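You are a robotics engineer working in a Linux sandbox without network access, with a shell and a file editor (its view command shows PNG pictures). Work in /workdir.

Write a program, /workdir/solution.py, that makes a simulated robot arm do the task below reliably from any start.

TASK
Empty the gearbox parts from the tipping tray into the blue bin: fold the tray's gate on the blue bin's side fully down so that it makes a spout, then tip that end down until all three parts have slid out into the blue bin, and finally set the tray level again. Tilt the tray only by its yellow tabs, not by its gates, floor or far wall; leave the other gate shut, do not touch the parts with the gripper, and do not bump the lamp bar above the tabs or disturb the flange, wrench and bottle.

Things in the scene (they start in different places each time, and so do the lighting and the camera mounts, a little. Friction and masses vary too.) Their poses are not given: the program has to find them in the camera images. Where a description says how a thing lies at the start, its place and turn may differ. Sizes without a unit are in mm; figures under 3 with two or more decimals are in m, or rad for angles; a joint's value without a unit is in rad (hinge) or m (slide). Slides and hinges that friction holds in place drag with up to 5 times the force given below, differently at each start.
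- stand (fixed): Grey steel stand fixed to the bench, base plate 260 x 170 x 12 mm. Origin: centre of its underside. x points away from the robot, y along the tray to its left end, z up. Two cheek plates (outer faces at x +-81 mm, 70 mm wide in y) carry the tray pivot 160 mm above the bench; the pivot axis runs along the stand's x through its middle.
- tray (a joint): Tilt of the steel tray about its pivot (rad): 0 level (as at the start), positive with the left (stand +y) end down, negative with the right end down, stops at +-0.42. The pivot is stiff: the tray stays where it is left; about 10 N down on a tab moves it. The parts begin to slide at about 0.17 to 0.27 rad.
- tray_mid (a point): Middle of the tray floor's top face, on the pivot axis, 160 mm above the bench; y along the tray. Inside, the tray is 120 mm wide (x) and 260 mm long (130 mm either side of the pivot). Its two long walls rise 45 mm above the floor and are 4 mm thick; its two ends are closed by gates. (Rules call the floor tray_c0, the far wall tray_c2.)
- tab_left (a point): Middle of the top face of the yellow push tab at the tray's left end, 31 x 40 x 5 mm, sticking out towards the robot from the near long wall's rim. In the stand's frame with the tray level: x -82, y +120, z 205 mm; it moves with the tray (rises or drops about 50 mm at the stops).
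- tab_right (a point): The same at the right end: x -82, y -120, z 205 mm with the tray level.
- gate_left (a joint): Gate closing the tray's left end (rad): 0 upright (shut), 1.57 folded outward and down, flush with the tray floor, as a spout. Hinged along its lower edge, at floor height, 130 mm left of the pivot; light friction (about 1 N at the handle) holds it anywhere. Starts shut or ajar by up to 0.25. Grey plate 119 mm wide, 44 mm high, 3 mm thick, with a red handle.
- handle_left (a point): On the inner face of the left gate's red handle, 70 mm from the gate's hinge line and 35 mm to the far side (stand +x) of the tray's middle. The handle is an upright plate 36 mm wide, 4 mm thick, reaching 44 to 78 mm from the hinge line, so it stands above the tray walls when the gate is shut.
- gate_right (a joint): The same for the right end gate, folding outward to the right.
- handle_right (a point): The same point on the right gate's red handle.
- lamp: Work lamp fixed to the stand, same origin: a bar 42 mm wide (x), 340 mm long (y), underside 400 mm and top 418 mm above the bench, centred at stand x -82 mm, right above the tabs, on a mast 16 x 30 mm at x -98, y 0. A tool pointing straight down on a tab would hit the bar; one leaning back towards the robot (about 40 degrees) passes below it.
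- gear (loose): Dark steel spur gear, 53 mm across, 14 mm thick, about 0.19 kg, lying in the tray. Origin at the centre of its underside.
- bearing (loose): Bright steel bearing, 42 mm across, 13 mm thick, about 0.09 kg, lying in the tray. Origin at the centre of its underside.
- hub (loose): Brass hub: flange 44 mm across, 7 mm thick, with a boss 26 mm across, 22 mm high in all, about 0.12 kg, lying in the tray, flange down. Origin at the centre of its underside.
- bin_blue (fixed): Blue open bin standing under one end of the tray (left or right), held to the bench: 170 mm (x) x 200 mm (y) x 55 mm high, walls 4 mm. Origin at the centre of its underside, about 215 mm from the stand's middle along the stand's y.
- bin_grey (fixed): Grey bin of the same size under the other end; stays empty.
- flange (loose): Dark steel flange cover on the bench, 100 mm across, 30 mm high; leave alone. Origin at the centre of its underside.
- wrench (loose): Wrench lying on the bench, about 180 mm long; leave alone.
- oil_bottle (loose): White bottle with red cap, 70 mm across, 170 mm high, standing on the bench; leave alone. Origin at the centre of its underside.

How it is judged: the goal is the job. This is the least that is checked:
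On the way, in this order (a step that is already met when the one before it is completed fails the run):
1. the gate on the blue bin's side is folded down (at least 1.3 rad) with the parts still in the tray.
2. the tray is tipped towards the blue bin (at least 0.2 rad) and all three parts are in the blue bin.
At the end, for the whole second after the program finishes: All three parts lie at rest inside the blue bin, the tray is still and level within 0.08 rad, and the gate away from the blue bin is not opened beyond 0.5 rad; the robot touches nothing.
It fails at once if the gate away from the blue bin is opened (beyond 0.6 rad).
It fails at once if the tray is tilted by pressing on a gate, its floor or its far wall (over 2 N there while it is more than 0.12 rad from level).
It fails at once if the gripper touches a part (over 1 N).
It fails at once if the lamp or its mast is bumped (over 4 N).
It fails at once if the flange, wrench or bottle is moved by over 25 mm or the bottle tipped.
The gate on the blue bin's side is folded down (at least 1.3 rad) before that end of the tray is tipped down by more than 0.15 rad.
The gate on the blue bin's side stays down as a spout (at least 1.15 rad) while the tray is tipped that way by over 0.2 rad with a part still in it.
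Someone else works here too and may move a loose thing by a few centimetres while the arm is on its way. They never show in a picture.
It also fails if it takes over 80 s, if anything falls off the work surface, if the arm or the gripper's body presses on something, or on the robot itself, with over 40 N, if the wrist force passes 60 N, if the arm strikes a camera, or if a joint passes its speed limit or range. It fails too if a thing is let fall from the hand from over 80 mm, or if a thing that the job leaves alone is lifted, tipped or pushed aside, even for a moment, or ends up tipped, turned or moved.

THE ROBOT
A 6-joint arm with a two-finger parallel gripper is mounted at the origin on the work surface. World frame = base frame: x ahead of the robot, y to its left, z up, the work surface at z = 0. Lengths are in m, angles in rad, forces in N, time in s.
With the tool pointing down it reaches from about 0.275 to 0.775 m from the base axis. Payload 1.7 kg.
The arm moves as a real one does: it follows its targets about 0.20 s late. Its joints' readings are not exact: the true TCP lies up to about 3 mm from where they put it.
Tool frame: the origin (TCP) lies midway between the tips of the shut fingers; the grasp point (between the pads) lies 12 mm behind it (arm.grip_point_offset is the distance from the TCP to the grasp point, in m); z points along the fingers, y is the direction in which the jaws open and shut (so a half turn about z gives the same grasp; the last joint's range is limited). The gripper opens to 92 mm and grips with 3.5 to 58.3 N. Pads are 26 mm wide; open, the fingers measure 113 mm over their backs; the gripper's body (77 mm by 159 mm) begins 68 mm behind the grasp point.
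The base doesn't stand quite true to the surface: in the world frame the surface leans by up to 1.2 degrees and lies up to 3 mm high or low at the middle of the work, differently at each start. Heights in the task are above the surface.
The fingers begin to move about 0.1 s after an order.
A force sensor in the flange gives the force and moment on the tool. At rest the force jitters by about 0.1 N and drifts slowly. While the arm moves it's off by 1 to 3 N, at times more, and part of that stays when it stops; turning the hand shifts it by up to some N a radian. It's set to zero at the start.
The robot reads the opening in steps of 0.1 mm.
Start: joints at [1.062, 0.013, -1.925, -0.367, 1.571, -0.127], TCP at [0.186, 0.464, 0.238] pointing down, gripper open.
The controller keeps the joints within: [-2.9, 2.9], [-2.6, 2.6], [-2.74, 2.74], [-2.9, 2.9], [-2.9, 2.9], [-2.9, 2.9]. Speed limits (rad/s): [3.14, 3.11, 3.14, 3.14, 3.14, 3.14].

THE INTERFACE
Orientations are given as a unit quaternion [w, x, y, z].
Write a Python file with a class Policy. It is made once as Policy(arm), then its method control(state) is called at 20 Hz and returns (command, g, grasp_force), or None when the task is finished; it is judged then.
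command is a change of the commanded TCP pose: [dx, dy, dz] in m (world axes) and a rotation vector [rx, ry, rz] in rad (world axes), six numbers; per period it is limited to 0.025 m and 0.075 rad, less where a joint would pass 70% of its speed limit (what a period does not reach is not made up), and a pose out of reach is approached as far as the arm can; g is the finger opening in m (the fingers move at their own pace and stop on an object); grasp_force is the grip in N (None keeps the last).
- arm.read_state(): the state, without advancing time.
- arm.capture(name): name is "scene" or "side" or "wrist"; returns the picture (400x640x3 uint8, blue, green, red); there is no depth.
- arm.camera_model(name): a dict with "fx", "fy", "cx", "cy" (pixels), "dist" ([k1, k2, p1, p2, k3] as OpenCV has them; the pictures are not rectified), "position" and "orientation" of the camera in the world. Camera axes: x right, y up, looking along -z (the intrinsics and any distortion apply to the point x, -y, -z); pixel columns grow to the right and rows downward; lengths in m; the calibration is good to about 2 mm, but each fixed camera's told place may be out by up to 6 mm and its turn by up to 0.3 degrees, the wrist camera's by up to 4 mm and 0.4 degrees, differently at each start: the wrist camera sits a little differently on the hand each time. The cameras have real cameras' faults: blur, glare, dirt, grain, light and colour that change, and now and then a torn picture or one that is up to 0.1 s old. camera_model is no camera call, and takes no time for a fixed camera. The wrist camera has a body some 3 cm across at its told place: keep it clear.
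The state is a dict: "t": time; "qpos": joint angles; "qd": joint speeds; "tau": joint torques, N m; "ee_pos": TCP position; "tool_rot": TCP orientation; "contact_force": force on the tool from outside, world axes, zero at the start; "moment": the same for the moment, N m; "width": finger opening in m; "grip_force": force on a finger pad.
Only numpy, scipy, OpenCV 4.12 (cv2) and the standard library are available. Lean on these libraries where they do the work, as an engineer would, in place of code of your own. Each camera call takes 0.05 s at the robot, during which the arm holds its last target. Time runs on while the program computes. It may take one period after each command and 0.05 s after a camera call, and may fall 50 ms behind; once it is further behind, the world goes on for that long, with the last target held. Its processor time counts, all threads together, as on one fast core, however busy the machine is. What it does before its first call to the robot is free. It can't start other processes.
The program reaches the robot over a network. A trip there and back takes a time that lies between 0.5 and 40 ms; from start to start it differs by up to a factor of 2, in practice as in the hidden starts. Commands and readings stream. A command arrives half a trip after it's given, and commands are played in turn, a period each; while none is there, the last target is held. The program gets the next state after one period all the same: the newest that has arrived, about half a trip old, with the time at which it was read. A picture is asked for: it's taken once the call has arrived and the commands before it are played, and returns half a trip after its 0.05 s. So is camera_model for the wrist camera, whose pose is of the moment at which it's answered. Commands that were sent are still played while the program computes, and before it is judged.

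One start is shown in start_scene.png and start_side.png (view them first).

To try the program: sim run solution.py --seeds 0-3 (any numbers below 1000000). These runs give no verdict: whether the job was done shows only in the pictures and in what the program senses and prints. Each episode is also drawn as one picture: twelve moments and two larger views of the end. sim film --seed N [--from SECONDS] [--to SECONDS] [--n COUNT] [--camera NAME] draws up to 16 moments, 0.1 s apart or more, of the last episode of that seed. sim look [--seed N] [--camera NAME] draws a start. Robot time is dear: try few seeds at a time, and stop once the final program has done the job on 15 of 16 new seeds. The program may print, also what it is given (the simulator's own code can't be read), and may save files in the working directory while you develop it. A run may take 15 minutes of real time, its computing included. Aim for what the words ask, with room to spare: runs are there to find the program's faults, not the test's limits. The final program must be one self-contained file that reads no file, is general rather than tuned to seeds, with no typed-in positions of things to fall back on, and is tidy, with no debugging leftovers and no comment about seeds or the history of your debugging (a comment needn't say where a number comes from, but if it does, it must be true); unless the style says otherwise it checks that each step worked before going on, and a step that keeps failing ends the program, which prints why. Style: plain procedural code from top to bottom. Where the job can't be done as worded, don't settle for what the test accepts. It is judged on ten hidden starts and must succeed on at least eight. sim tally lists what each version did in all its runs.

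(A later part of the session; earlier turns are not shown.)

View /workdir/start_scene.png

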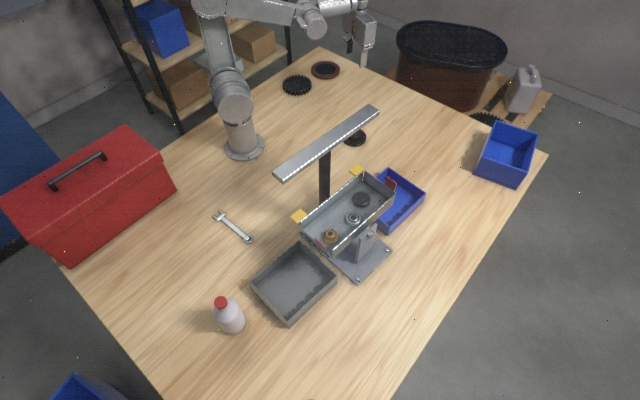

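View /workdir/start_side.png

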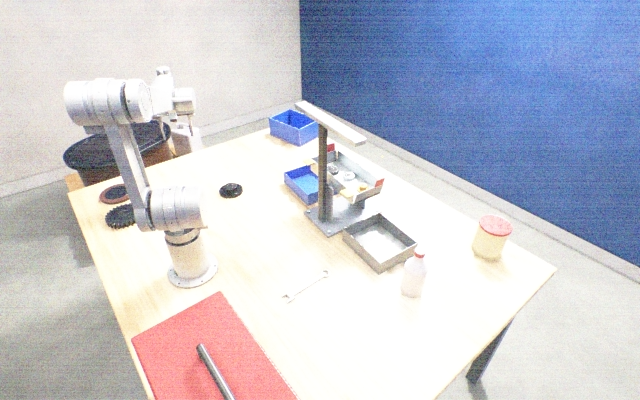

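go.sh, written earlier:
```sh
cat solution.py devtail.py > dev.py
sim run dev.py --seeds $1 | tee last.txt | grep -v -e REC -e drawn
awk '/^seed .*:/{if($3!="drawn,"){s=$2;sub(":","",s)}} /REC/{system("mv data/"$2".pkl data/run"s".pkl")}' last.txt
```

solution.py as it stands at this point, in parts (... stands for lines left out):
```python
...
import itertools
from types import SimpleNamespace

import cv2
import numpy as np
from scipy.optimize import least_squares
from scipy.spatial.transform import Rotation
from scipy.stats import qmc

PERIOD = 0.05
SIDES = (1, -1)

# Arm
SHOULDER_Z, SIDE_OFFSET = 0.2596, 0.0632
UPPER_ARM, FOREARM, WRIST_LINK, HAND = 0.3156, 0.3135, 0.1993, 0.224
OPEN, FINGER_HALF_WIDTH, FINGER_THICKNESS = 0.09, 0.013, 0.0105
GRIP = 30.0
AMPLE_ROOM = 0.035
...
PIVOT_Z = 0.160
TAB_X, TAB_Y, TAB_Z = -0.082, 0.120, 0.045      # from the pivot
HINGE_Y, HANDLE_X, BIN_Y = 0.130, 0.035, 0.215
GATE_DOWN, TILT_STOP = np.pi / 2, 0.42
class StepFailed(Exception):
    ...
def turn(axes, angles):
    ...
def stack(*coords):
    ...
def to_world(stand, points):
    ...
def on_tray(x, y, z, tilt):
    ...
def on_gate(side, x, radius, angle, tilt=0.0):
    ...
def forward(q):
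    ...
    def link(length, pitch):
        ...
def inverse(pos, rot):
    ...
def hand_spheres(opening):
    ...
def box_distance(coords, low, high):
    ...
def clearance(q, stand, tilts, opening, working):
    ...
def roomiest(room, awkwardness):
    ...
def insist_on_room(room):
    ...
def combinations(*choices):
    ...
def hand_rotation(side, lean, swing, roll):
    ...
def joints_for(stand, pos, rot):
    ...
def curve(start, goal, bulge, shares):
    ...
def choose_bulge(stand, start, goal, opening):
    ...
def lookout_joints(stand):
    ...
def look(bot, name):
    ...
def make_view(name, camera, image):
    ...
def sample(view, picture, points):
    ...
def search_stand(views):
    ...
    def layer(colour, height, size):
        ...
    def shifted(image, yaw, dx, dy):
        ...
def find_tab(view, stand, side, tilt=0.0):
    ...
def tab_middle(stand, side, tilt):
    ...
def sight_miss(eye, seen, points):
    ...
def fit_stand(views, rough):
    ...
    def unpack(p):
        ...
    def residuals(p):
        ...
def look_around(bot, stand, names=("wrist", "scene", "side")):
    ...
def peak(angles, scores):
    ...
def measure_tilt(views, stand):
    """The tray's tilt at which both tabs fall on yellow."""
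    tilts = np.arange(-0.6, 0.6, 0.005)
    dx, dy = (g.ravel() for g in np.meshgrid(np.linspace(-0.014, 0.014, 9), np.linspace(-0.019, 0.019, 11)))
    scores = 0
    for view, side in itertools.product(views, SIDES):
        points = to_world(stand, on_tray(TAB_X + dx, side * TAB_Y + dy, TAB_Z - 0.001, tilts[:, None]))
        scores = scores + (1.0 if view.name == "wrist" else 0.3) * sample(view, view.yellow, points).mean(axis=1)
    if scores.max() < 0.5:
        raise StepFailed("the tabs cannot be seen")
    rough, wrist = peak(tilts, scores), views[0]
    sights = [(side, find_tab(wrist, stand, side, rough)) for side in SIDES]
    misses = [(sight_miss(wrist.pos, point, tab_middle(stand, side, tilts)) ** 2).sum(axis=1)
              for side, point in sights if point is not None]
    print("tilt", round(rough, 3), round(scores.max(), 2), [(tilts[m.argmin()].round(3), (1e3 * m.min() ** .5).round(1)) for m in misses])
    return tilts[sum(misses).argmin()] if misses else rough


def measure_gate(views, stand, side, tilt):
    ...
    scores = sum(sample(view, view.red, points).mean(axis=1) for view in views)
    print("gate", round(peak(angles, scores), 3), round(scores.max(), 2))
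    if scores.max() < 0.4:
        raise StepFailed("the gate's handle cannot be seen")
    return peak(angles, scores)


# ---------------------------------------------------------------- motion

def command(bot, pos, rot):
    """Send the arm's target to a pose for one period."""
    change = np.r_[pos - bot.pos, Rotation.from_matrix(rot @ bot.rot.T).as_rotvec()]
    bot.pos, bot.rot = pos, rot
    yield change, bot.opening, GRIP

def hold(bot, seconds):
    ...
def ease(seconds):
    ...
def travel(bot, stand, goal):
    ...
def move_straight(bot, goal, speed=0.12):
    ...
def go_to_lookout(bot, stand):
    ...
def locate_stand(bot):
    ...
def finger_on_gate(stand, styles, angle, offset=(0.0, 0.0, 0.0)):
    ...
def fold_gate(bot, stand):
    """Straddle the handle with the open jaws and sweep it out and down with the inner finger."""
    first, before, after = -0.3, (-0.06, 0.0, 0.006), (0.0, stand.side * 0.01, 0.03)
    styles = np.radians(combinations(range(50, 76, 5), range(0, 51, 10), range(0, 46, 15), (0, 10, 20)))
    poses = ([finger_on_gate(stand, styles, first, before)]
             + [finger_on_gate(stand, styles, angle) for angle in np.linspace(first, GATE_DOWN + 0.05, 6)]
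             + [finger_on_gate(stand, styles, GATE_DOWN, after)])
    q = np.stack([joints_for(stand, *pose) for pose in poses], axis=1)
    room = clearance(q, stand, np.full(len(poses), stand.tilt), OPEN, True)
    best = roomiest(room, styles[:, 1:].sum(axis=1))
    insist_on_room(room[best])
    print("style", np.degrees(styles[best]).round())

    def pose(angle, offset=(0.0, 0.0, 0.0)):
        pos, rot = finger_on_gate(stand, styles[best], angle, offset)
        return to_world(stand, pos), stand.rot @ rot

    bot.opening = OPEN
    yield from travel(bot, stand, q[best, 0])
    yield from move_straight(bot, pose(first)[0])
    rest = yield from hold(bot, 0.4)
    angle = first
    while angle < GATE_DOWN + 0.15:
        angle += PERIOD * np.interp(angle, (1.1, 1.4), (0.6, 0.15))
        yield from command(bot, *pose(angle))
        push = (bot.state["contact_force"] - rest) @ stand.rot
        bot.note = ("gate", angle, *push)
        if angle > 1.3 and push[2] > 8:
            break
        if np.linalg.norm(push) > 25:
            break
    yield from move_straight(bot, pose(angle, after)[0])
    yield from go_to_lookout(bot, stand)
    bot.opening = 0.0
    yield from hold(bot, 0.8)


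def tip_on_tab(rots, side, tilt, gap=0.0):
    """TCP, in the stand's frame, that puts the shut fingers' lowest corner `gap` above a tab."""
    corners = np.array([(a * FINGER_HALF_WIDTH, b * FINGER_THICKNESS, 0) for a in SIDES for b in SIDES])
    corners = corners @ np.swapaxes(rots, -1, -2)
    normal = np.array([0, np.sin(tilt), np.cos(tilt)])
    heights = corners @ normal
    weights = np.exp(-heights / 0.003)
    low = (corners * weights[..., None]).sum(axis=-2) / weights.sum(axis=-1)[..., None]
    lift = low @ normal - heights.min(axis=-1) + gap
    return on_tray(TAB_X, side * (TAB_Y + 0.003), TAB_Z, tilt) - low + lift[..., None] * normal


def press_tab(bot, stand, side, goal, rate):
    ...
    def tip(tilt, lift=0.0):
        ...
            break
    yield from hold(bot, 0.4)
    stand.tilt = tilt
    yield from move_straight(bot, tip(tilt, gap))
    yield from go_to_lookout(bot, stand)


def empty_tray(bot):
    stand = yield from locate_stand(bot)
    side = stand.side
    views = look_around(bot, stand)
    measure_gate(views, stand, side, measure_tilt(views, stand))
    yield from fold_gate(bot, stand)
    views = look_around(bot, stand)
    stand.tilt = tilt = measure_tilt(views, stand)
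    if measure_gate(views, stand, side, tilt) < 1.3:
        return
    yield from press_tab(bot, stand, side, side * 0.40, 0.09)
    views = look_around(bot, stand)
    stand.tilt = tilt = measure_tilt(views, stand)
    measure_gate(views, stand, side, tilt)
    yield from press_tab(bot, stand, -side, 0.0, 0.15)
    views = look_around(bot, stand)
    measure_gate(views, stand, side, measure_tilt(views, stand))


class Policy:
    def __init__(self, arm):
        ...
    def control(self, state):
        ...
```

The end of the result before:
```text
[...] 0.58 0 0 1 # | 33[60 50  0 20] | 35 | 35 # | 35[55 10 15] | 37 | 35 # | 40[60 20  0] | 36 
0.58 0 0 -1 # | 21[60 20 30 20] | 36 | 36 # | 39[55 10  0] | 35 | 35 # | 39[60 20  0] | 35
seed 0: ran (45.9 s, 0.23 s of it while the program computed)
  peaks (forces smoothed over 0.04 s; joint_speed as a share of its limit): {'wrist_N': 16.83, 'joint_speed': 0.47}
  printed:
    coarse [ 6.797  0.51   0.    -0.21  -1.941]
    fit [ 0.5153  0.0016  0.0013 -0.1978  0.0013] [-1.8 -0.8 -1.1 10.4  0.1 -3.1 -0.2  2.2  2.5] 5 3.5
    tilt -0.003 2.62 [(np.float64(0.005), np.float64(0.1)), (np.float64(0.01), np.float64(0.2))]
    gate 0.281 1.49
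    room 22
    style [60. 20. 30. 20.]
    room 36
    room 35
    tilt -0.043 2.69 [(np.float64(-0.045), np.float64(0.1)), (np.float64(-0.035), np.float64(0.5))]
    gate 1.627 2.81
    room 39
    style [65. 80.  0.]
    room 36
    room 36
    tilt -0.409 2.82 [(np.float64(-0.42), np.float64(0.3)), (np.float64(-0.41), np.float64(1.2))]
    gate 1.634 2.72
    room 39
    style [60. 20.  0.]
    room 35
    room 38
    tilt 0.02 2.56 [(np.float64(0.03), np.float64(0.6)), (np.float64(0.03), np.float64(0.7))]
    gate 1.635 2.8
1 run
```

```bash
cd /workdir; ls -t pics | head -3; cat > pl.py <<'E'
import pickle,sys,numpy as np
r=pickle.load(open(f'data/run{sys.argv[1]}.pkl','rb'));k=int(sys.argv[2])
for i,(st,pos,note) in enumerate(r['log']):
    if note and (i%k==0 or note[0]=='gate' and note[1]>1.4): print('%.2f'%st['t'],note[0],np.round(note[1],3),np.round(note[2:],1),((st['ee_pos']-pos)*1e3).round(1))
E
python3 pl.py 0 4; sim film --seed 0 --from 5 --to 18 --n 12 --camera scene
```

```text
film_16_0.png
film_15_13.png
film_15_12.png
9.47 gate -0.21 [ 0.3 -0.1  0.2] [ 1.3  7.2 -1.4]
9.68 gate -0.09 [ 0.6 -0.4  0.3] [ 2.3 11.6 -3.7]
9.88 gate 0.03 [ 0.   0.4 -0.1] [ 2.2 10.4 -0.5]
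10.07 gate 0.15 [ 0.1  0.9 -0.3] [2.1 9.8 1.2]
10.28 gate 0.27 [ 0.1 -0.3 -0.1] [2.  9.6 2.4]
10.47 gate 0.39 [ 0.6  2.5 -0.4] [2.1 9.6 4.3]
10.68 gate 0.51 [-0.1  0.9  2.9] [2.6 8.8 4.3]
10.88 gate 0.63 [-0.4  2.6 -0.8] [3.1 8.  4.8]
11.07 gate 0.75 [-0.6  3.  -1. ] [3.1 7.6 6.4]
11.28 gate 0.87 [-1.4  2.7  0.3] [3.  6.7 7.4]
11.47 gate 0.99 [ 0.7  3.3 -1.8] [2.5 5.2 8.2]
11.68 gate 1.11 [2.8 1.7 0.8] [1.  3.1 8.2]
11.88 gate 1.214 [ 1.9  2.4 -0.4] [-0.1  1.1  7.1]
12.07 gate 1.291 [1.3 2.  0.2] [-0.3  0.   5.8]
12.28 gate 1.347 [0.2 0.1 0.9] [0.1 0.1 5.5]
12.47 gate 1.388 [-0.2 -0.   1.7] [0.4 0.3 6.4]
12.57 gate 1.404 [ 1.8 -0.2  1.2] [0.3 0.4 4.9]
12.62 gate 1.412 [ 1.9 -0.7  1. ] [0.3 0.5 4. ]
12.68 gate 1.419 [ 1.8 -1.   0.8] [0.3 0.6 3.6]
12.72 gate 1.427 [ 1.9 -0.9  1.1] [0.2 0.6 3.3]
12.78 gate 1.434 [ 1.9 -0.7  0.8] [0.3 0.7 3. ]
12.82 gate 1.442 [ 2.  -0.8  0.9] [0.3 0.7 3. ]
12.88 gate 1.449 [ 1.7 -0.9  1.1] [0.3 0.8 2.9]
12.93 gate 1.457 [ 1.8 -1.3  0.9] [0.3 0.8 2.9]
12.97 gate 1.464 [ 2.  -1.3  1.2] [0.3 0.9 2.9]
13.03 gate 1.472 [ 1.9 -1.7  1. ] [0.3 0.9 2.9]
13.07 gate 1.479 [ 2.  -1.1  0.9] [0.3 0.9 2.9]
13.12 gate 1.487 [ 1.6 -1.3  1.3] [0.4 0.9 2.8]
13.18 gate 1.494 [ 1.6 -1.2  1.1] [0.4 1.  2.8]
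13.22 gate 1.502 [ 1.4 -1.6  1. ] [0.4 1.  2.8]
13.28 gate 1.509 [ 1.3 -1.4  0.5] [0.4 1.  2.8]
13.32 gate 1.517 [ 1.5 -1.8  0.8] [0.4 1.  2.8]
13.38 gate 1.524 [ 1.3 -1.3  0.8] [0.4 1.  2.8]
13.43 gate 1.532 [ 1.1 -1.2  1.1] [0.4 1.  2.8]
13.47 gate 1.539 [ 0.7 -1.5  1. ] [0.4 1.1 2.8]
13.53 gate 1.547 [ 0.9 -1.3  0.9] [0.5 1.1 2.8]
13.57 gate 1.554 [ 1.2 -1.6  0.6] [0.5 1.1 2.8]
13.62 gate 1.562 [ 1.  -1.6  0.6] [0.5 1.1 2.8]
13.68 gate 1.569 [ 1.2 -1.3  0.9] [0.5 1.1 2.8]
13.72 gate 1.577 [ 0.9 -1.1  0.7] [0.5 1.  2.9]
13.78 gate 1.584 [ 1.5 -0.5  0.9] [0.4 0.9 2.9]
13.82 gate 1.592 [ 1.5 -0.1  0.7] [0.4 0.9 2.9]
13.88 gate 1.599 [1.3 0.3 2.1] [0.4 0.8 2.9]
13.93 gate 1.607 [0.3 0.5 3.6] [0.5 0.8 3.3]
13.97 gate 1.614 [-1.6  1.2  5.4] [0.6 0.7 3.6]
14.03 gate 1.622 [-1.5  1.4  4.8] [0.6 0.6 3.7]
14.07 gate 1.629 [-1.   1.6  5. ] [0.6 0.6 3.8]
14.12 gate 1.637 [-1.1  1.6  4.8] [0.5 0.6 3.8]
14.18 gate 1.644 [-1.2  1.7  4.8] [0.5 0.6 3.8]
14.22 gate 1.652 [-1.   1.8  4.7] [0.5 0.5 3.8]
14.28 gate 1.659 [-0.9  1.4  4.8] [0.5 0.5 3.8]
14.32 gate 1.667 [-0.8  1.8  4.6] [0.5 0.4 3.8]
14.38 gate 1.674 [-0.8  1.4  5. ] [0.5 0.4 3.8]
14.43 gate 1.682 [-0.8  1.6  4.6] [0.5 0.4 3.8]
14.47 gate 1.689 [-0.6  1.7  4.8] [0.4 0.3 3.8]
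14.53 gate 1.697 [-0.6  1.8  5.1] [0.4 0.3 3.8]
14.57 gate 1.704 [-0.5  1.7  4.9] [0.4 0.2 3.8]
14.62 gate 1.712 [-0.4  1.7  4.5] [0.4 0.1 3.8]
14.68 gate 1.719 [-0.2  2.2  4.5] [0.4 0.1 3.8]
14.72 gate 1.727 [-0.3  2.   4.7] [0.4 0.4 2.6]
24.05 tab 0.072 [-0.2  0.  -0.3] [-0.1  0.1  2.5]
24.25 tab 0.053 [0.2 0.2 0.2] [0.  0.1 4.1]
24.45 tab 0.033 [-0.3 -0.5  0.4] [ 0.3 -0.2  4.2]
24.65 tab 0.014 [-0.5  0.2  0.6] [0.1 0.1 3.7]
24.85 tab -0.006 [-0.1  0.1  0.1] [0.1 0.1 3.7]
25.05 tab -0.025 [ 0.2 -0.1  0.1] [0.1 0.1 3.6]
25.25 tab -0.04 [ 0.4 -0.5  0.3] [0.1 0.3 3. ]
25.45 tab -0.058 [-7.5 -1.6  9.9] [0.4 0.9 4.1]
25.65 tab -0.076 [-9.9 -5.9 11.1] [0.5 1.2 4.4]
25.85 tab -0.094 [-9.5 -7.  11.5] [0.8 1.4 4.6]
26.05 tab -0.112 [-9.5 -8.  11.7] [1.  1.6 4.7]
26.25 tab -0.13 [-9.3 -9.1 11.6] [1.1 1.8 4.8]
26.45 tab -0.148 [-9.4 -8.8 11. ] [1.1 1.8 4.7]
26.65 tab -0.166 [-9.8 -8.4 10.8] [1.  1.8 4.7]
26.85 tab -0.184 [-10.4  -8.6  10.5] [0.9 1.8 4.6]
27.05 tab -0.202 [-10.   -8.3  10.4] [0.8 1.8 4.5]
27.25 tab -0.22 [-9.7 -8.2  9.7] [0.7 1.9 4.4]
27.45 tab -0.238 [-9.3 -7.5  9.9] [0.7 1.9 4.4]
27.65 tab -0.256 [-9.2 -7.4  8.7] [0.7 1.9 4.3]
27.85 tab -0.274 [-7.4 -6.2  6.9] [0.8 2.  4.2]
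28.05 tab -0.292 [-2.2 -2.2  8.2] [1.  2.  4.4]
28.25 tab -0.31 [-2.8 -2.   9.4] [1.4 1.8 4.7]
28.45 tab -0.328 [-1.4 -2.5  9.3] [1.7 1.6 5. ]
28.65 tab -0.346 [-1.  -2.3  9.7] [1.9 1.4 5.2]
28.85 tab -0.364 [-1.9 -2.5  9.3] [1.7 1.4 5.1]
29.05 tab -0.382 [-2.3 -2.   9.6] [1.7 1.4 5. ]
29.25 tab -0.4 [-2.3 -1.3  9.4] [1.6 1.3 5. ]
36.59 tab -0.517 [-0.1  0.3  0.4] [-0.2 -0.7  3.3]
36.79 tab -0.498 [-0.1  0.   0.2] [ 0.  -1.4  3.2]
36.99 tab -0.478 [ 0.5 -0.1  0.5] [ 0.2 -2.6  3.2]
37.19 tab -0.459 [ 0.5 -0.6  0.5] [ 0.  -1.9  3.3]
37.39 tab -0.439 [ 0.4 -1.   0.4] [-0.1 -1.2  3.4]
37.59 tab -0.42 [ 0.5 -0.6  0.3] [-0.1 -1.1  3.3]
37.79 tab -0.4 [-2.3 -3.7  6.5] [-0.4 -2.8  4.5]
37.99 tab -0.37 [-4.6 -5.9  8.6] [-0.8 -4.5  6.3]
38.19 tab -0.34 [-4.9 -6.8  8.8] [-0.9 -4.7  6.4]
38.39 tab -0.31 [-5.3 -7.   8.3] [-1.  -4.7  6.3]
38.59 tab -0.28 [-5.8 -7.5  7.4] [-1.1 -4.8  6.2]
38.79 tab -0.25 [-5.5 -8.3  7.2] [-1.1 -4.9  6.2]
38.99 tab -0.22 [-5.1 -7.8  7. ] [-1.1 -5.   6.2]
39.19 tab -0.19 [-4.7 -8.3  6.4] [-1.1 -5.1  6.4]
39.39 tab -0.16 [-3.5 -8.4  7. ] [-1.1 -5.1  6.5]
39.59 tab -0.13 [-2.8 -8.4  7.1] [-1.  -5.1  6.7]
39.79 tab -0.1 [-3.  -8.7  7.2] [-1.  -5.   6.9]
39.99 tab -0.07 [-2.  -7.9  7.1] [-1.  -4.9  7.1]
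40.19 tab -0.04 [-1.9 -8.1  7.7] [-1.  -4.7  7.3]
40.39 tab -0.01 [-2.8 -7.7  7.8] [-0.9 -4.6  7.5]
picture: /workdir/pics/part_0_0.png
```

View /workdir/pics/film_16_0.png

View /workdir/pics/part_0_0.png

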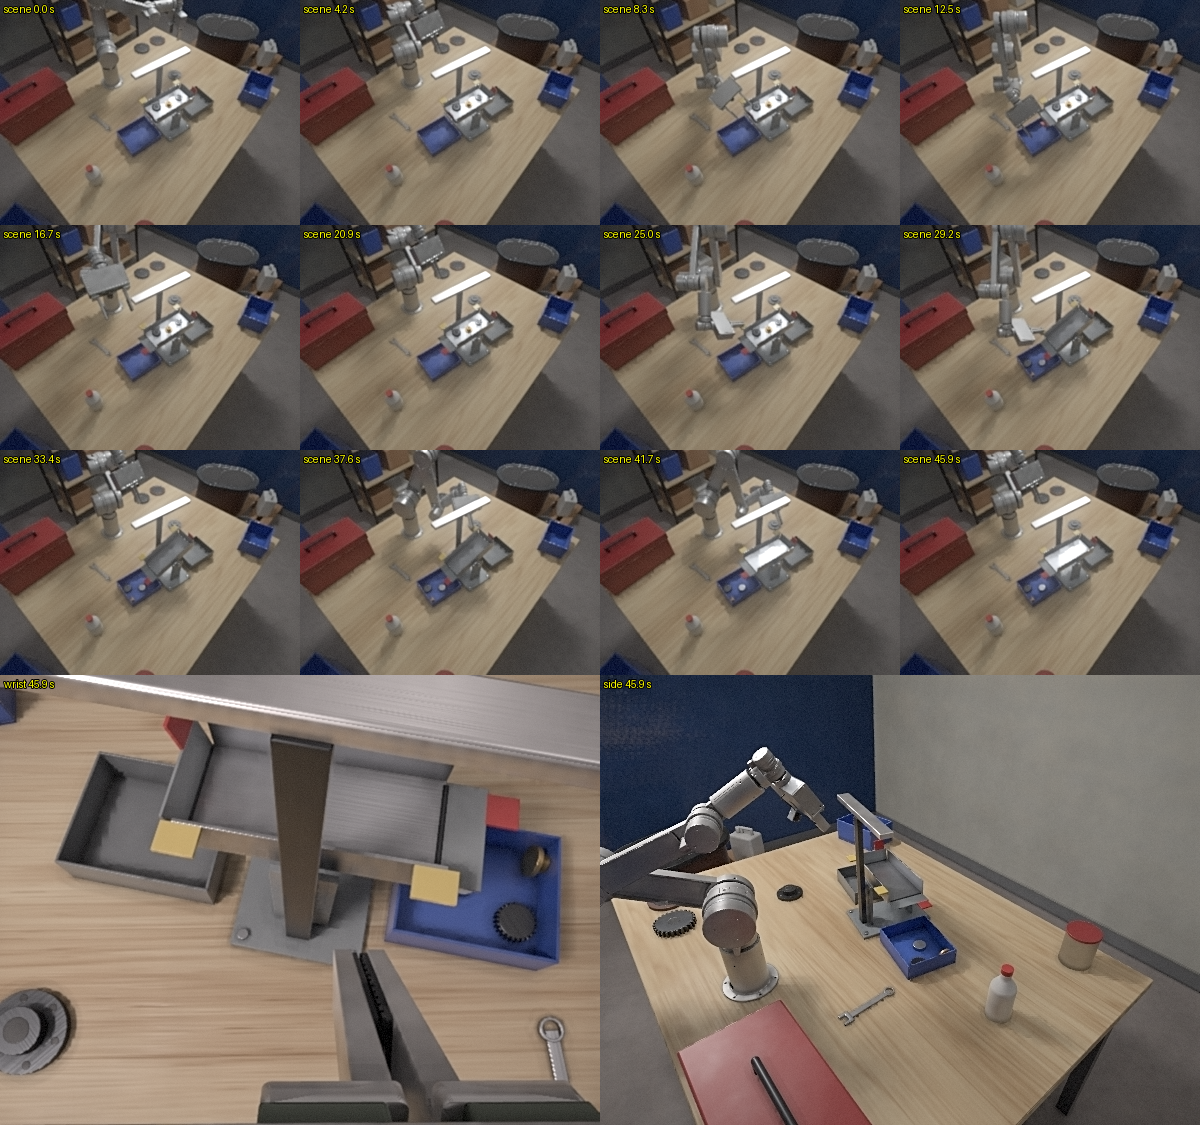

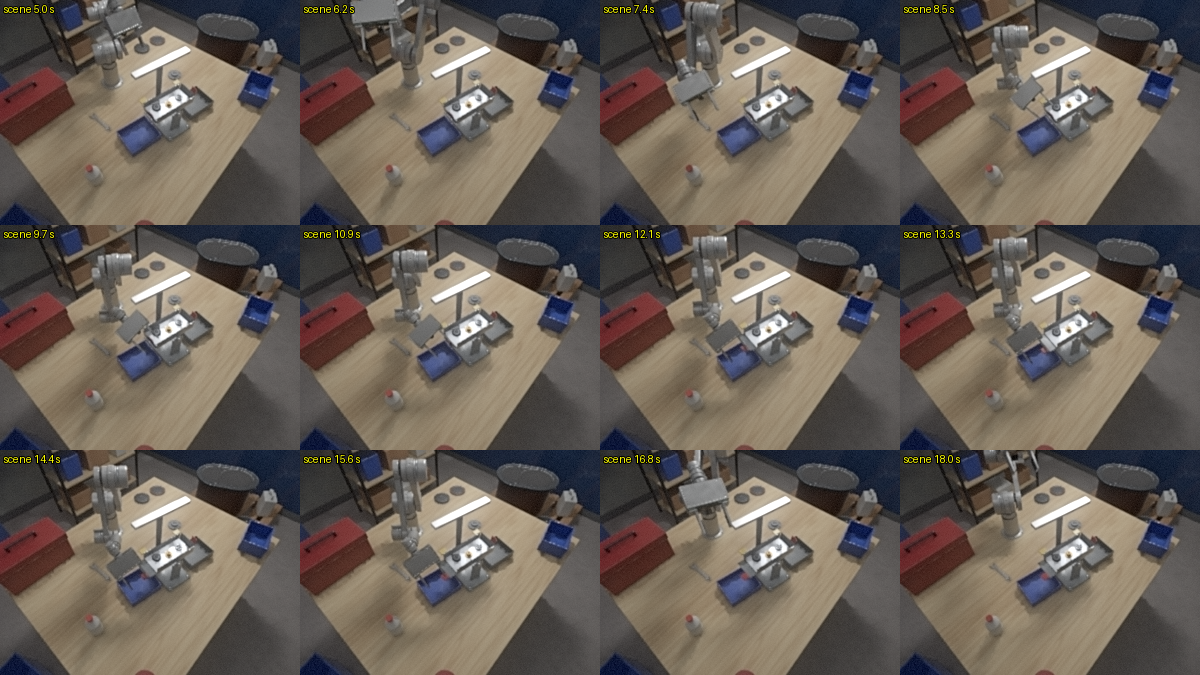

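```bash
cd /workdir; python3 - <<'E'
s=open('solution.py').read()
a=s.index("    angle = first\n");b=s.index("    yield from move_straight(bot, pose(angle, after)")
s=s[:a]+'''    angle, lifts = first, []
    while angle < GATE_DOWN + 0.17:
        angle += PERIOD * np.interp(angle, (1.0, 1.35), (0.6, 0.13))
        yield from command(bot, *pose(angle))
        push = (bot.state["contact_force"] - rest) @ stand.rot
        bot.note = ("gate", angle, *push)
        lifts.append(push[2])
        if angle > 1.45 and min(lifts[-2:]) > np.median(lifts[-16:-3]) + 2.0:
            break                                   # the gate has met its stop
        if np.linalg.norm(push) > 25:
            break
    print("gate end", round(angle, 3), np.round([np.median(lifts[-16:-3]), lifts[-1]], 1))
'''+s[b:]
a=s.index("def tip_on_tab");b=s.index("def empty_tray")
s=s[:a]+'''def tip_corners(rots):
    """The shut fingertips' four corners, from the TCP."""
    corners = combinations((-FINGER_HALF_WIDTH, FINGER_HALF_WIDTH), (-FINGER_THICKNESS, FINGER_THICKNESS), [0])
    return corners @ np.swapaxes(rots, -1, -2)


def tab_normal(tilt):
    return stack(0.0, np.sin(tilt), np.cos(tilt))


def tip_on_tab(rots, side, tilt, sweep):
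    """TCP, in the stand's frame, that rests the shut fingers on a tab.

    The corners that bear on the tab over the tilts in `sweep` are centred on it.
    """
    corners, normal = tip_corners(rots), tab_normal(tilt)
    weights = softmax(-corners @ tab_normal(sweep).T / 0.003, axis=-2).mean(axis=-1)
    bearing = (corners * weights[..., None]).sum(axis=-2)
    lift = bearing @ normal - (corners @ normal).min(axis=-1)
    return on_tray(TAB_X, side * (TAB_Y + 0.002), TAB_Z, tilt) - bearing + lift[..., None] * normal


def tab_under(stand, side, pos, rot):
    """The tilt at which a tab just touches the fingertips, and how that spot moves per radian."""
    _, y, z = ((pos + tip_corners(rot) - stand.pos) @ stand.rot - (0, 0, PIVOT_Z)).T
    downs = np.arcsin(TAB_Z / np.hypot(y, z)) - np.arctan2(z, side * y)
    k = downs.argmax()
    return side * downs[k], stand.rot @ (0, z[k], -y[k])


def press_tab(bot, stand, side, goal, rate):
    """Turn the tray to the tilt `goal` by pressing down on one tab, at up to `rate` rad/s."""
    start = stand.tilt
    styles = np.radians(combinations(range(35, 71, 5), range(-40, 81, 10), range(-30, 31, 15)))
    rots = hand_rotation(side, *styles.T)
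    sweep = np.linspace(start, goal, 5)
    q = np.stack([joints_for(stand, tip_on_tab(rots, side, tilt, sweep), rots)
                  for tilt in np.r_[start - side * 0.12, sweep]], axis=1)
    room = clearance(q, stand, np.r_[start, sweep], 0.0, True)
    best = roomiest(room, np.abs(styles[:, 1:]).sum(axis=1))
    insist_on_room(room[best])
    print("style", np.degrees(styles[best]).round())

    yield from travel(bot, stand, q[best, 0])
    rest = yield from hold(bot, 0.5)
    error, touched, relief, stalled, forces = 0.0, False, np.zeros(3), 0.0, []
    while stalled < 2.0:
        felt_rot = Rotation.from_quat(bot.state["tool_rot"], scalar_first=True).as_matrix()
        felt, motion = tab_under(stand, side, bot.state["ee_pos"], felt_rot)
        force = bot.state["contact_force"] - rest
        normal = stand.rot @ tab_normal(felt)
        if not touched:                             # first touch tells how far off the tab's height is
            touched = force @ normal > 4.0 or side * (felt - start) > 0.07
            error = np.clip(felt - start, -0.05, 0.05) if touched else 0.0
        left = side * (goal + error - felt)
        if touched and left < 0.005:
            break
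        speed = min(rate if touched else 0.08, 1.8 * left + 0.01) if touched else 0.08
        speed *= np.interp(np.linalg.norm(force), (20, 45, 53, 56), (1, 0.3, 0, -0.5))
        stalled = stalled + PERIOD if speed < 0.008 else 0.0
        previous = relief
        if touched:                                 # give way to friction along the tab
            relief = np.clip(relief + 3e-4 * PERIOD * (force - (force @ normal) * normal), -0.008, 0.008)
            forces.append([force @ normal, np.linalg.norm(force)])
        bot.note = ("tab", felt - error, *(force @ stand.rot))
        yield from command(bot, bot.pos + side * speed * PERIOD * motion + relief - previous, bot.rot)
    print("press", round(error, 3), np.median(forces, axis=0).round(1), np.max(forces, axis=0).round(1), (relief * 1e3).round(1))
    stand.tilt = felt - error
    yield from move_straight(bot, bot.state["ee_pos"] + 0.016 * normal)
    yield from go_to_lookout(bot, stand)


'''+s[b:]
s=s.replace("from scipy.stats","from scipy.special import softmax\nfrom scipy.stats")
s=s.replace("[(tilts[m.argmin()].round(3), (1e3 * m.min() ** .5).round(1)) for m in misses]","np.array([(tilts[m.argmin()].round(3), (1e3 * m.min() ** .5).round(1)) for m in misses]).ravel()")
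open('solution.py','w').write(s)
E
bash go.sh 1-6 | grep -v room
```

```text
seed 1: ran (42.48 s, 0.16 s of it while the program computed)
  peaks (forces smoothed over 0.04 s; joint_speed as a share of its limit): {'wrist_N': 11.13, 'joint_speed': 0.46}
  printed:
    coarse [ 8.097  0.58   0.11   0.21  -1.785]
    fit [ 5.812e-01  1.187e-01 -2.300e-03  2.134e-01 -2.000e-04] [ 0.  -2.   0.1  0.6  1.8  1.  -0.6  3.6  5.7] 6 2.0
    tilt 0.002 2.94 [0.005 0.1   0.005 0.1  ]
    gate 0.136 2.54
    style [60. 20. 30. 20.]
    gate end 1.634 [6.3 8.6]
    tilt -0.003 2.95 [-0.005  0.1    0.     0.6  ]
    gate 1.657 2.8
    style [55. 10.  0.]
    press 0.019 [ 9.7 10. ] [10.3 11.7] [-1.7  2.7  0.4]
    tilt -0.399 2.88 [-0.4    0.6   -0.405  0.1  ]
    gate 1.63 2.7
    style [60. 20.  0.]
    press -0.012 [ 8.8 10. ] [ 9.5 11. ] [ 0.2 -4.1 -0.9]
    tilt 0.012 2.96 [0.02  0.1   0.015 0.6  ]
    gate 1.662 2.82
seed 2: ran (46.53 s, 0.17 s of it while the program computed)
  peaks (forces smoothed over 0.04 s; joint_speed as a share of its limit): {'wrist_N': 10.96, 'joint_speed': 0.46}
  printed:
    coarse [ 9.193  0.52  -0.02  -0.175 -1.913]
    fit [ 5.226e-01 -2.070e-02 -1.000e-04 -1.732e-01  9.000e-04] [-0.2  0.6  0.8  0.7 -1.7 -2.   0.  -0.  -0. ] 4 0.3
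    tilt -0.003 2.98 [0.  0.3 0.  0. ]
    gate 0.195 2.03
    style [60. 20. 30. 20.]
    gate end 1.647 [2.7 7.5]
    tilt -0.008 2.97 [-0.01   0.3   -0.005  0.1  ]
    gate 1.538 2.79
    style [65. 80.  0.]
    press 0.004 [9.3 9.7] [10. 11.] [-0.7  3.2  0.5]
    tilt -0.393 2.99 [-0.4    1.    -0.395  1.   ]
    gate 1.516 2.72
    style [60. 20.  0.]
    press -0.006 [ 9.1 10. ] [10.1 10.6] [-0.9 -3.3 -0.8]
    tilt 0.017 2.96 [0.015 0.2   0.025 0.2  ]
    gate 1.552 2.79
seed 3: ran (45.59 s, 0.22 s of it while the program computed)
  peaks (forces smoothed over 0.04 s; joint_speed as a share of its limit): {'wrist_N': 10.89, 'joint_speed': 0.46}
  printed:
    coarse [ 7.442  0.52  -0.045  0.035 -1.819]
    fit [ 0.5237 -0.0365 -0.0009  0.0498 -0.0019] [-0.6 -1.   0.6  1.7  3.3  0.9 -0.  -0.  -0. ] 4 0.7
    tilt 0.014 2.59 [0.  0.2 0.  0.2]
    gate 0.208 1.69
    style [60. 20. 30. 20.]
    gate end 1.627 [3.  6.5]
    tilt 0.008 2.58 [-0.005  0.2   -0.005  0.1  ]
    gate 1.615 2.61
    style [60. 10.  0.]
    press -0.007 [9.5 9.9] [10.2 11.4] [0.3 2.4 0.3]
    tilt -0.394 2.92 [-0.39   1.1   -0.385  1.4  ]
    gate 1.615 2.82
    style [ 70.  40. -15.]
    press -0.004 [10.1 10.4] [10.8 11.2] [ 1.1 -2.1 -0.4]
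    tilt -0.002 2.56 [-0.01   0.    -0.005  0.3  ]
    gate 1.615 2.58
seed 4: ran (44.29 s, 0.17 s of it while the program computed)
  peaks (forces smoothed over 0.04 s; joint_speed as a share of its limit): {'wrist_N': 10.87, 'joint_speed': 0.46}
  printed:
    coarse [ 8.767  0.515 -0.07  -0.21  -1.822]
    fit [ 0.5239 -0.0633  0.0009 -0.163  -0.0036] [-2.8  0.5  0.   6.6 -1.1 -4.8  1.8 -0.3  1.1] 5 2.2
    tilt -0.001 2.95 [0.    0.3   0.005 0.2  ]
    gate 0.313 2.15
    style [60. 20. 30. 20.]
    gate end 1.595 [3.  6.6]
    tilt -0.004 2.95 [-0.005  0.3    0.     0.2  ]
    gate 1.636 2.56
    style [ 55.  50. -15.]
    press 0.026 [8.2 9.2] [ 9.6 11.1] [-1.   4.1  0.4]
    tilt -0.41 2.68 [-0.405  0.2   -0.4    0.9  ]
    gate 1.58 2.5
    style [60. 20.  0.]
    press -0.011 [ 9.3 10.4] [10.1 11. ] [-1.  -4.  -0.9]
    tilt 0.012 2.94 [0.01 0.   0.02 0.1 ]
    gate 1.638 2.58
seed 5: ran (44.34 s, 0.14 s of it while the program computed)
  peaks (forces smoothed over 0.04 s; joint_speed as a share of its limit): {'wrist_N': 10.2, 'joint_speed': 0.46}
  printed:
    coarse [ 6.504  0.59   0.025 -0.105  0.849]
    fit [ 0.5978  0.0356  0.0008 -0.0953  0.0042] [-0.9  0.1 -1.2  0.   0.   0.   2.7 -0.3  1.2] 4 0.8
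    tilt -0.009 2.58 [-0.005  0.1    0.     0.3  ]
    gate 0.127 2.4
    style [60. 40.  0. 20.]
    gate end 1.744 [6.7 6.7]
    tilt 0.059 2.57 [0.065 0.5   0.06  0.4  ]
    gate 1.523 2.34
    style [55.  0. 15.]
    press -0.021 [8.9 9.5] [10.7 10.9] [-0.7 -2.6  0.4]
    tilt 0.395 2.83 [0.4   0.1   0.395 0.3  ]
    gate 1.592 1.78
    style [60. 20.  0.]
    press 0.01 [ 9.1 10.2] [ 9.8 11. ] [ 0.   3.8 -0.8]
    tilt -0.008 2.58 [ 0.     0.2   -0.005  0.6  ]
    gate 1.524 2.46
seed 6: ran (43.5 s, 0.07 s of it while the program computed)
  peaks (forces smoothed over 0.04 s; joint_speed as a share of its limit): {'wrist_N': 10.24, 'joint_speed': 0.47}
  printed:
    coarse [ 8.377  0.645 -0.04  -0.07   0.856]
    fit [ 0.6453 -0.0339  0.0019 -0.0434  0.0007] [-0.   0.5 -0.9  0.2 -0.3 -0.5 -0.1 -1.1 -1.7] 6 0.8
    tilt -0.004 3.04 [0.    0.2   0.005 0.2  ]
    gate 0.071 2.7
    style [60. 50.  0. 20.]
    gate end 1.627 [-2.9  0.5]
    tilt -0.004 3.04 [0.005 0.4   0.01  0.3  ]
    gate 1.607 2.25
    style [55. 10. 15.]
    press -0.005 [8.5 9. ] [10.3 10.3] [-0.9 -2.9  0.4]
    tilt 0.402 2.9 [0.415 0.3   0.405 0.1  ]
    gate 1.59 1.75
    style [65. 10.  0.]
    press -0.009 [8.5 9.5] [ 9.1 10.5] [-1.1  3.7 -0.7]
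    tilt -0.023 3.03 [-0.02  0.2  -0.01  0.5 ]
    gate 1.608 2.27
6 run
```

```bash
cd /workdir; cat > pl2.py <<'E'
import pickle,sys,numpy as np,cv2
seeds=sys.argv[1:];ims=[]
for s in seeds:
    r=pickle.load(open(f'data/run{s}.pkl','rb'));im=np.full((300,500,3),255,'u1')
    N=np.array([n[1:] for _,_,n in r['log'] if n and n[0]=='gate'])
    for f in range(-6,10,2):cv2.line(im,(0,180-f*16),(500,180-f*16),(220,220,220) if f else (0,0,0))
    for a in(0,.5,1,1.3,1.57):
        i=np.argmax(N[:,0]>=a)*3;cv2.line(im,(i,0),(i,300),(200,200,200));cv2.putText(im,str(a),(i,295),0,.4,(0,0,0))
    for k,c in zip((1,2,3),((0,0,255),(0,160,0),(255,0,0))):cv2.polylines(im,[np.c_[np.arange(len(N))*3,180-N[:,k]*16].astype(int)],False,c,1+(k==3))
    cv2.putText(im,s,(5,20),0,.6,(0,0,0));ims.append(im)
while len(ims)%3:ims.append(im*0)
cv2.imwrite('v.png',np.vstack([np.hstack(ims[i:i+3]) for i in range(0,len(ims),3)]))
E
python3 pl2.py 1 2 3 4 5 6; sim film --seed 5 --from 8 --to 14.5 --n 12 --camera wrist
```

View /workdir/v.png

```text
picture: /workdir/pics/part_1_5.png
```

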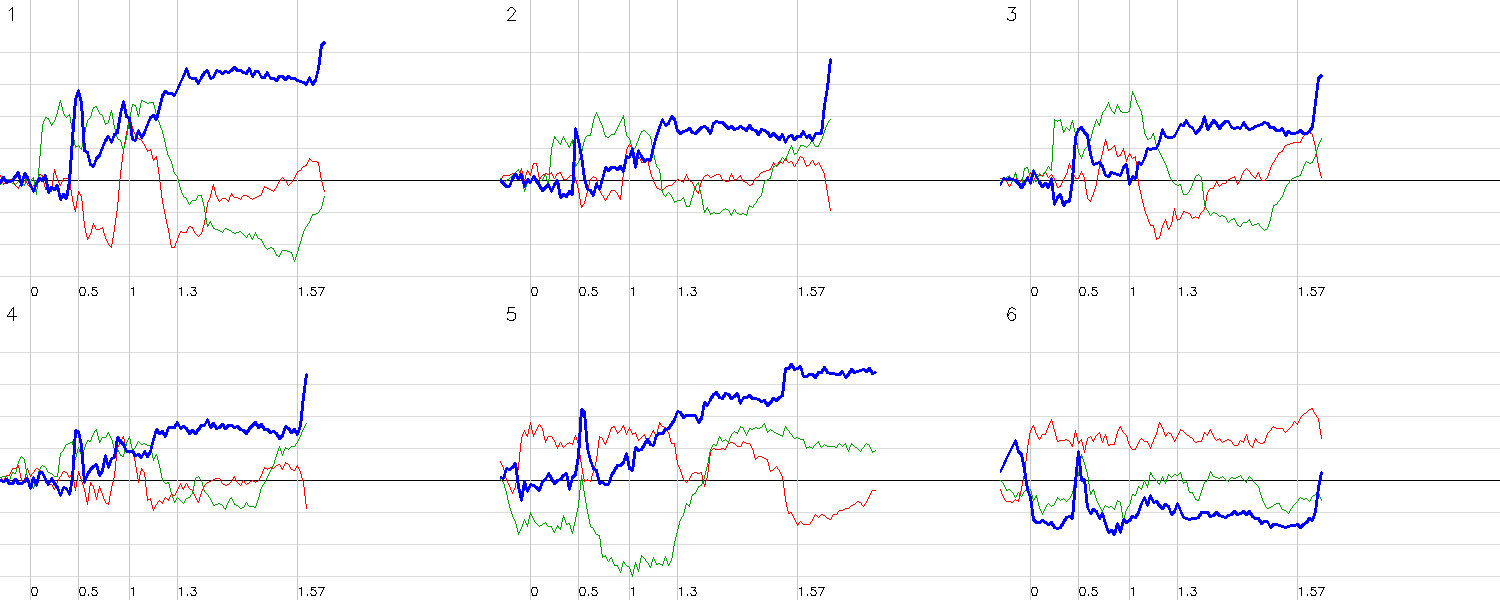

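```bash
cd /workdir; cat > t4.py <<'E'
from solution import *
import pickle,sys,io,contextlib
def loadrun(s):
    r=pickle.load(open(f'data/run{s}.pkl','rb'));st=r['stand'];V=[]
    for n,c,im,t in r['views'][3:]:
        v=make_view(n,c,im.astype('f4'));v.pos+=st.shifts[n];V.append(v)
    return st,[V[i:i+3] for i in range(0,len(V)-2,3)]
if __name__=='__main__':
  rows=[]
  for s in sys.argv[1:]:
    st,L=loadrun(s);row=[]
    for k in(1,2,3):
        with contextlib.redirect_stdout(io.StringIO()): t=measure_tilt(L[k],st)
        col=[]
        for v in L[k][:2]:
            y,x=np.meshgrid(np.arange(-140,211)*.001*st.side,-np.arange(-65,66)*.001)
            a=sample(v,v.image,to_world(st,on_tray(x,y,.008,t)));col.append(np.clip(a*230/np.percentile(a,98),0,255))
        row.append(np.vstack(col))
    for k in(2,):
      for v in L[k]:
        y,x=np.meshgrid(np.arange(90,352)*.001*st.side,-np.arange(-131,131)*.001)
        a=sample(v,v.image,to_world(st,stack(x,y,.015)));row.append(np.clip(a*230/np.percentile(a,98),0,255))
    rows.append(np.hstack(row))
  cv2.imwrite('v.png',np.vstack(rows).astype('u1'))
E
python3 t4.py 0 1 2 3 4 5 6
```

View /workdir/v.png

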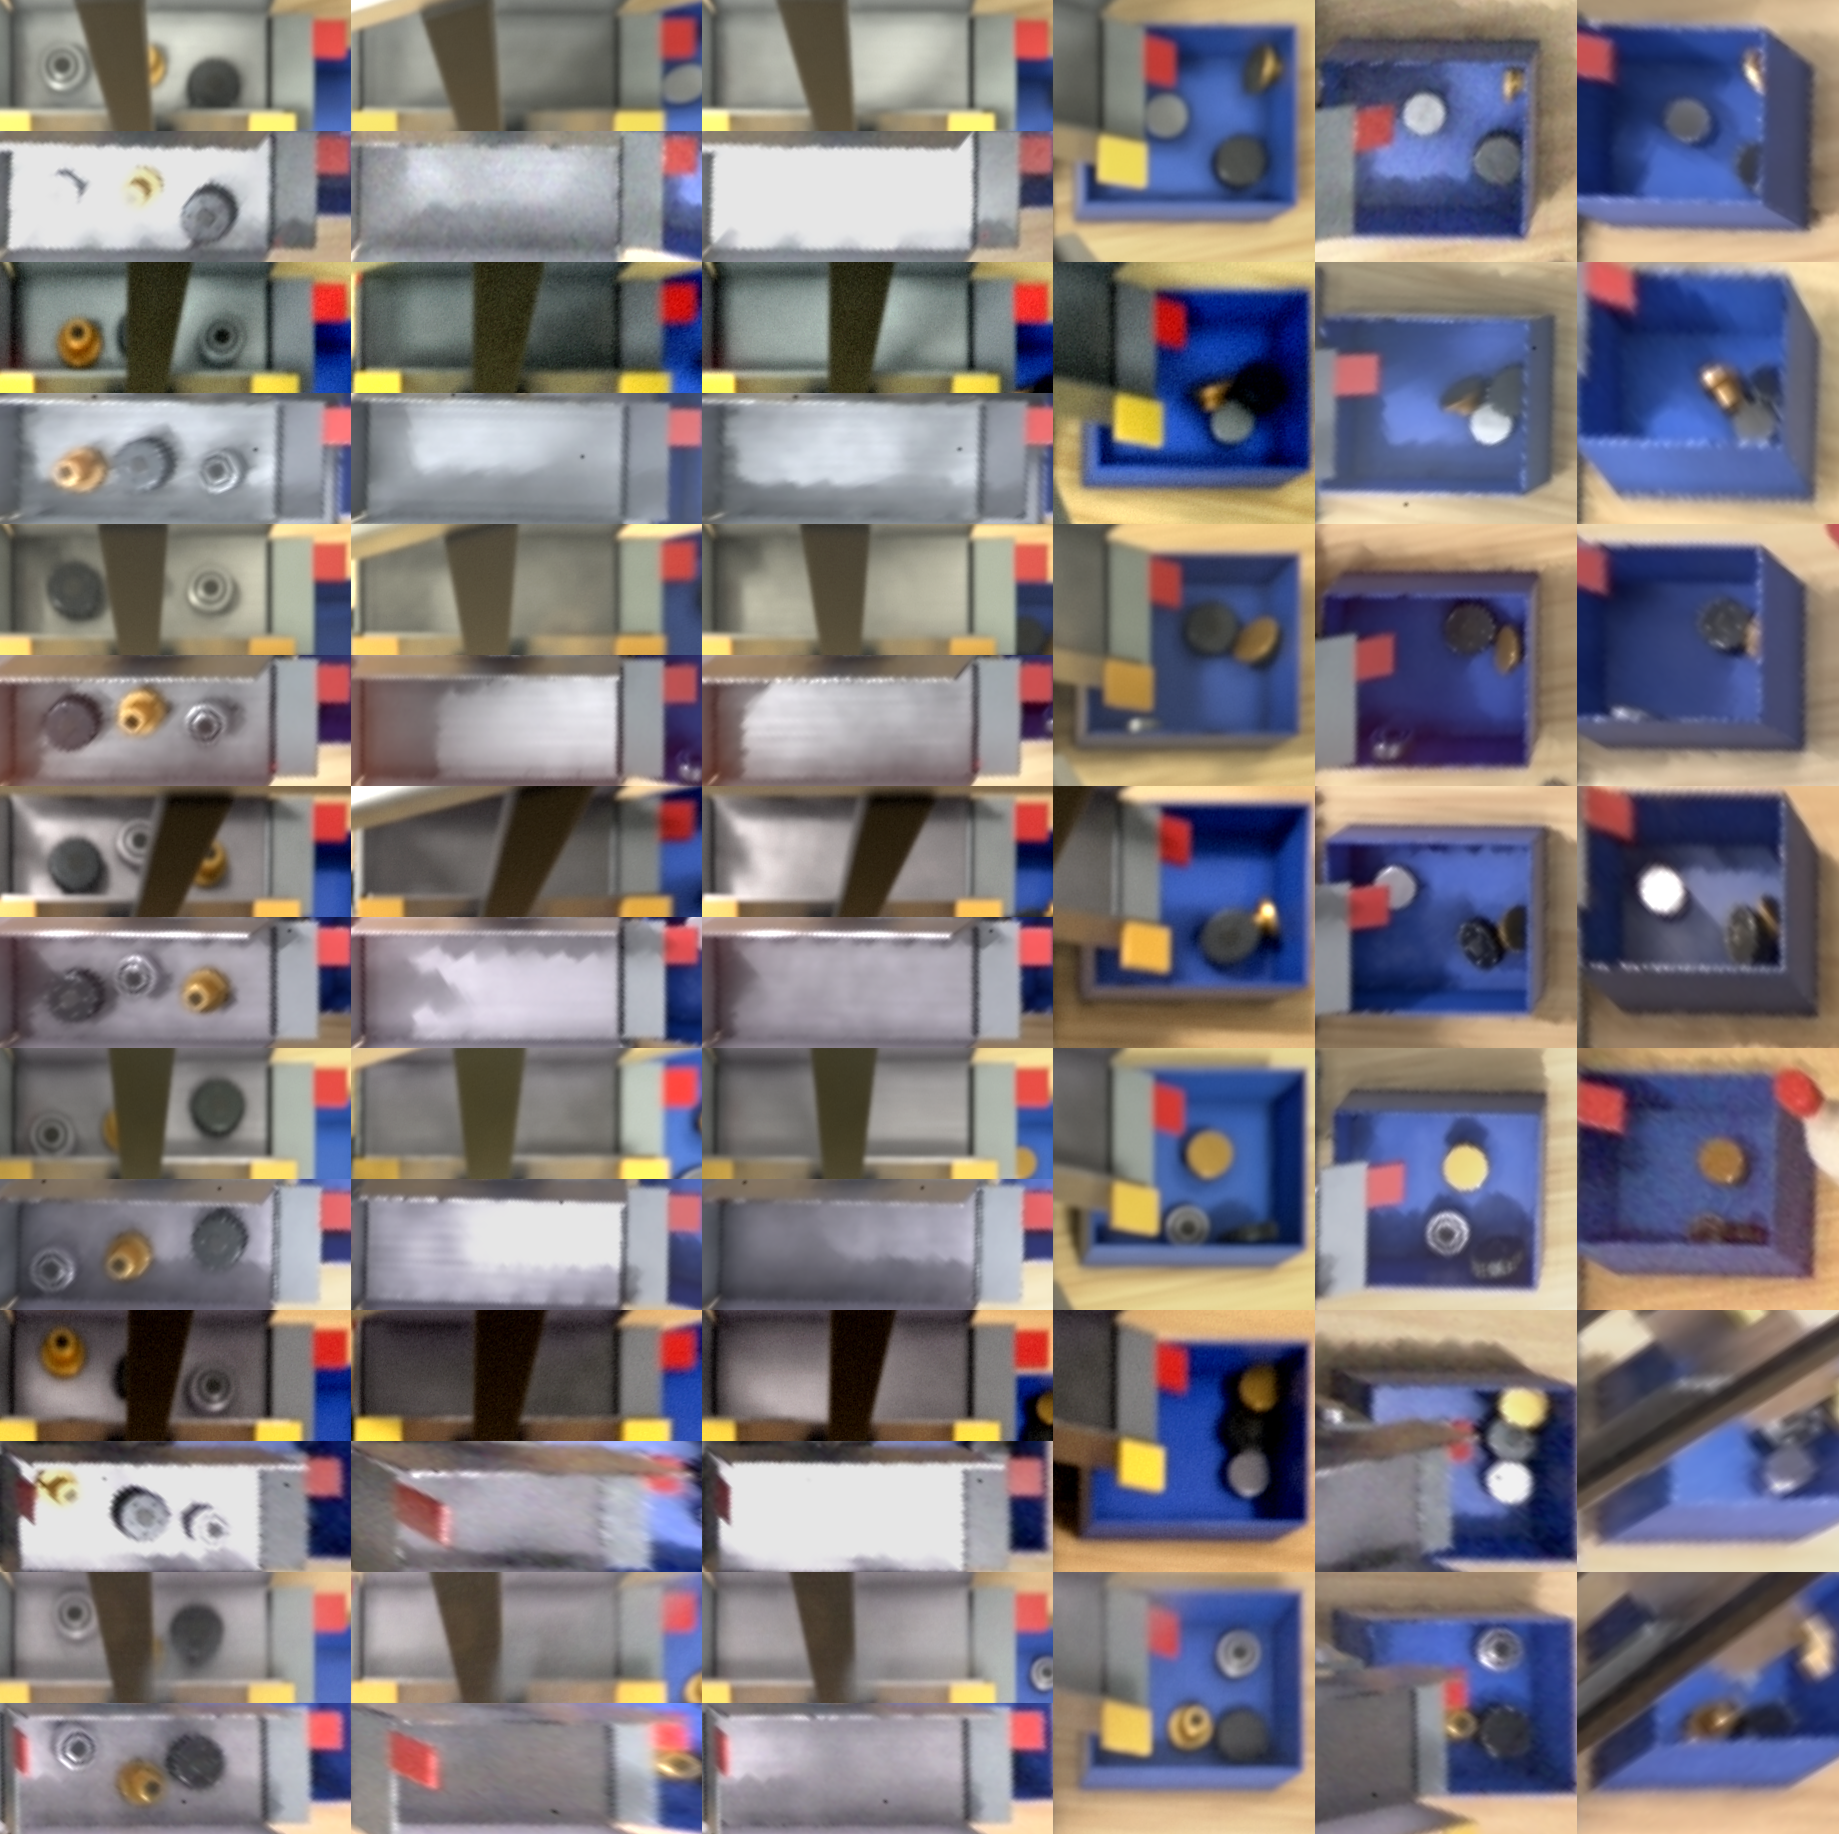

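```bash
cd /workdir; python3 - <<'E'
s=open('solution.py').read()
s=s.replace('''# ---------------------------------------------------------------- motion
''','''def roundness_in_tray(view, stand):
    """How complete the best part-sized round outline on the tray's floor and spout is, 0 to 1."""
    x, y = np.meshgrid(np.arange(-40, 41) * 0.002, np.arange(-75, 101) * 0.002)
    floor = sample(view, view.image, to_world(stand, on_tray(x, stand.side * y, 0.008, stand.tilt)))
    floor = cv2.GaussianBlur(np.log(floor + 0.2 * floor.mean() + 1), (0, 0), 1.0)
    slopes = cv2.Sobel(floor, -1, 1, 0, scale=1 / 8) + 1j * cv2.Sobel(floor, -1, 0, 1, scale=1 / 8)
    edges = (slopes ** 2).mean(axis=2) / ((np.abs(slopes) ** 2).mean(axis=2) + 0.015 ** 2)
    u, v = np.meshgrid(np.arange(-17, 18), np.arange(-17, 18))
    best = 0.0
    for radius in (0.018, 0.021, 0.024, 0.027):
        ring = np.exp(-0.5 * (np.hypot(u, v) - radius / 0.002) ** 2 / 0.7 ** 2)
        kernel = ring * np.exp(2j * np.arctan2(v, u)) / ring.sum()
        match = cv2.filter2D(edges.real, -1, kernel.real) + cv2.filter2D(edges.imag, -1, kernel.imag)
        best = max(best, match[(np.abs(x) < 0.045) & (y > -0.115) & (y < 0.165)].max())
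        view.match = np.maximum(getattr(view, "match", 0), match * ((np.abs(x) < 0.045) & (y > -0.115) & (y < 0.165)))
    return best


# ---------------------------------------------------------------- motion
''')
open('solution.py','w').write(s)
E
cat > t5.py <<'E'
from t4 import *
for s in sys.argv[1:]:
    st,L=loadrun(s);o=[]
    for k,V in enumerate(L):
        with contextlib.redirect_stdout(io.StringIO()): st.tilt=measure_tilt(V,st)
        for v in V[:2]:
            roundness_in_tray(v,st);m=v.match.copy();p=[]
            for _ in range(3 if k==1 else 1):
                i=np.unravel_index(m.argmax(),m.shape);p.append('%.2f'%m[i]+('' if k<2 else '@%d'%(i[0]*2-150)));cv2.circle(m,(int(i[1]),int(i[0])),18,0,-1)
            o.append(' '.join(p))
    print(s,st.side,' | '.join(o))
E
python3 t5.py 0 1 2 3 4 5 6
```

```text
0 -1 0.86 | 0.73 | 0.87 0.71 0.52 | 0.73 0.58 0.55 | 0.48@-70 | 0.45@-58 | 0.52@154 | 0.46@156
1 -1 0.81 | 0.69 | 0.81 0.79 0.51 | 0.77 0.66 0.60 | 0.61@152 | 0.43@158 | 0.53@106 | 0.46@120
2 -1 0.79 | 0.71 | 0.78 0.66 0.44 | 0.76 0.72 0.56 | 0.49@150 | 0.46@154 | 0.42@152 | 0.45@158
3 -1 0.89 | 0.81 | 0.89 0.62 0.54 | 0.81 0.69 0.53 | 0.53@144 | 0.51@154 | 0.42@50 | 0.51@158
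4 -1 0.92 | 0.80 | 0.91 0.67 0.46 | 0.80 0.79 0.63 | 0.48@152 | 0.41@158 | 0.43@152 | 0.41@160
5 1 0.88 | 0.74 | 0.88 0.76 0.49 | 0.84 0.64 0.55 | 0.49@8 | 0.46@-74 | 0.50@-38 | 0.40@142
6 1 0.83 | 0.86 | 0.81 0.65 0.49 | 0.88 0.77 0.64 | 0.51@-96 | 0.64@-82 | 0.42@-102 | 0.42@-92
```

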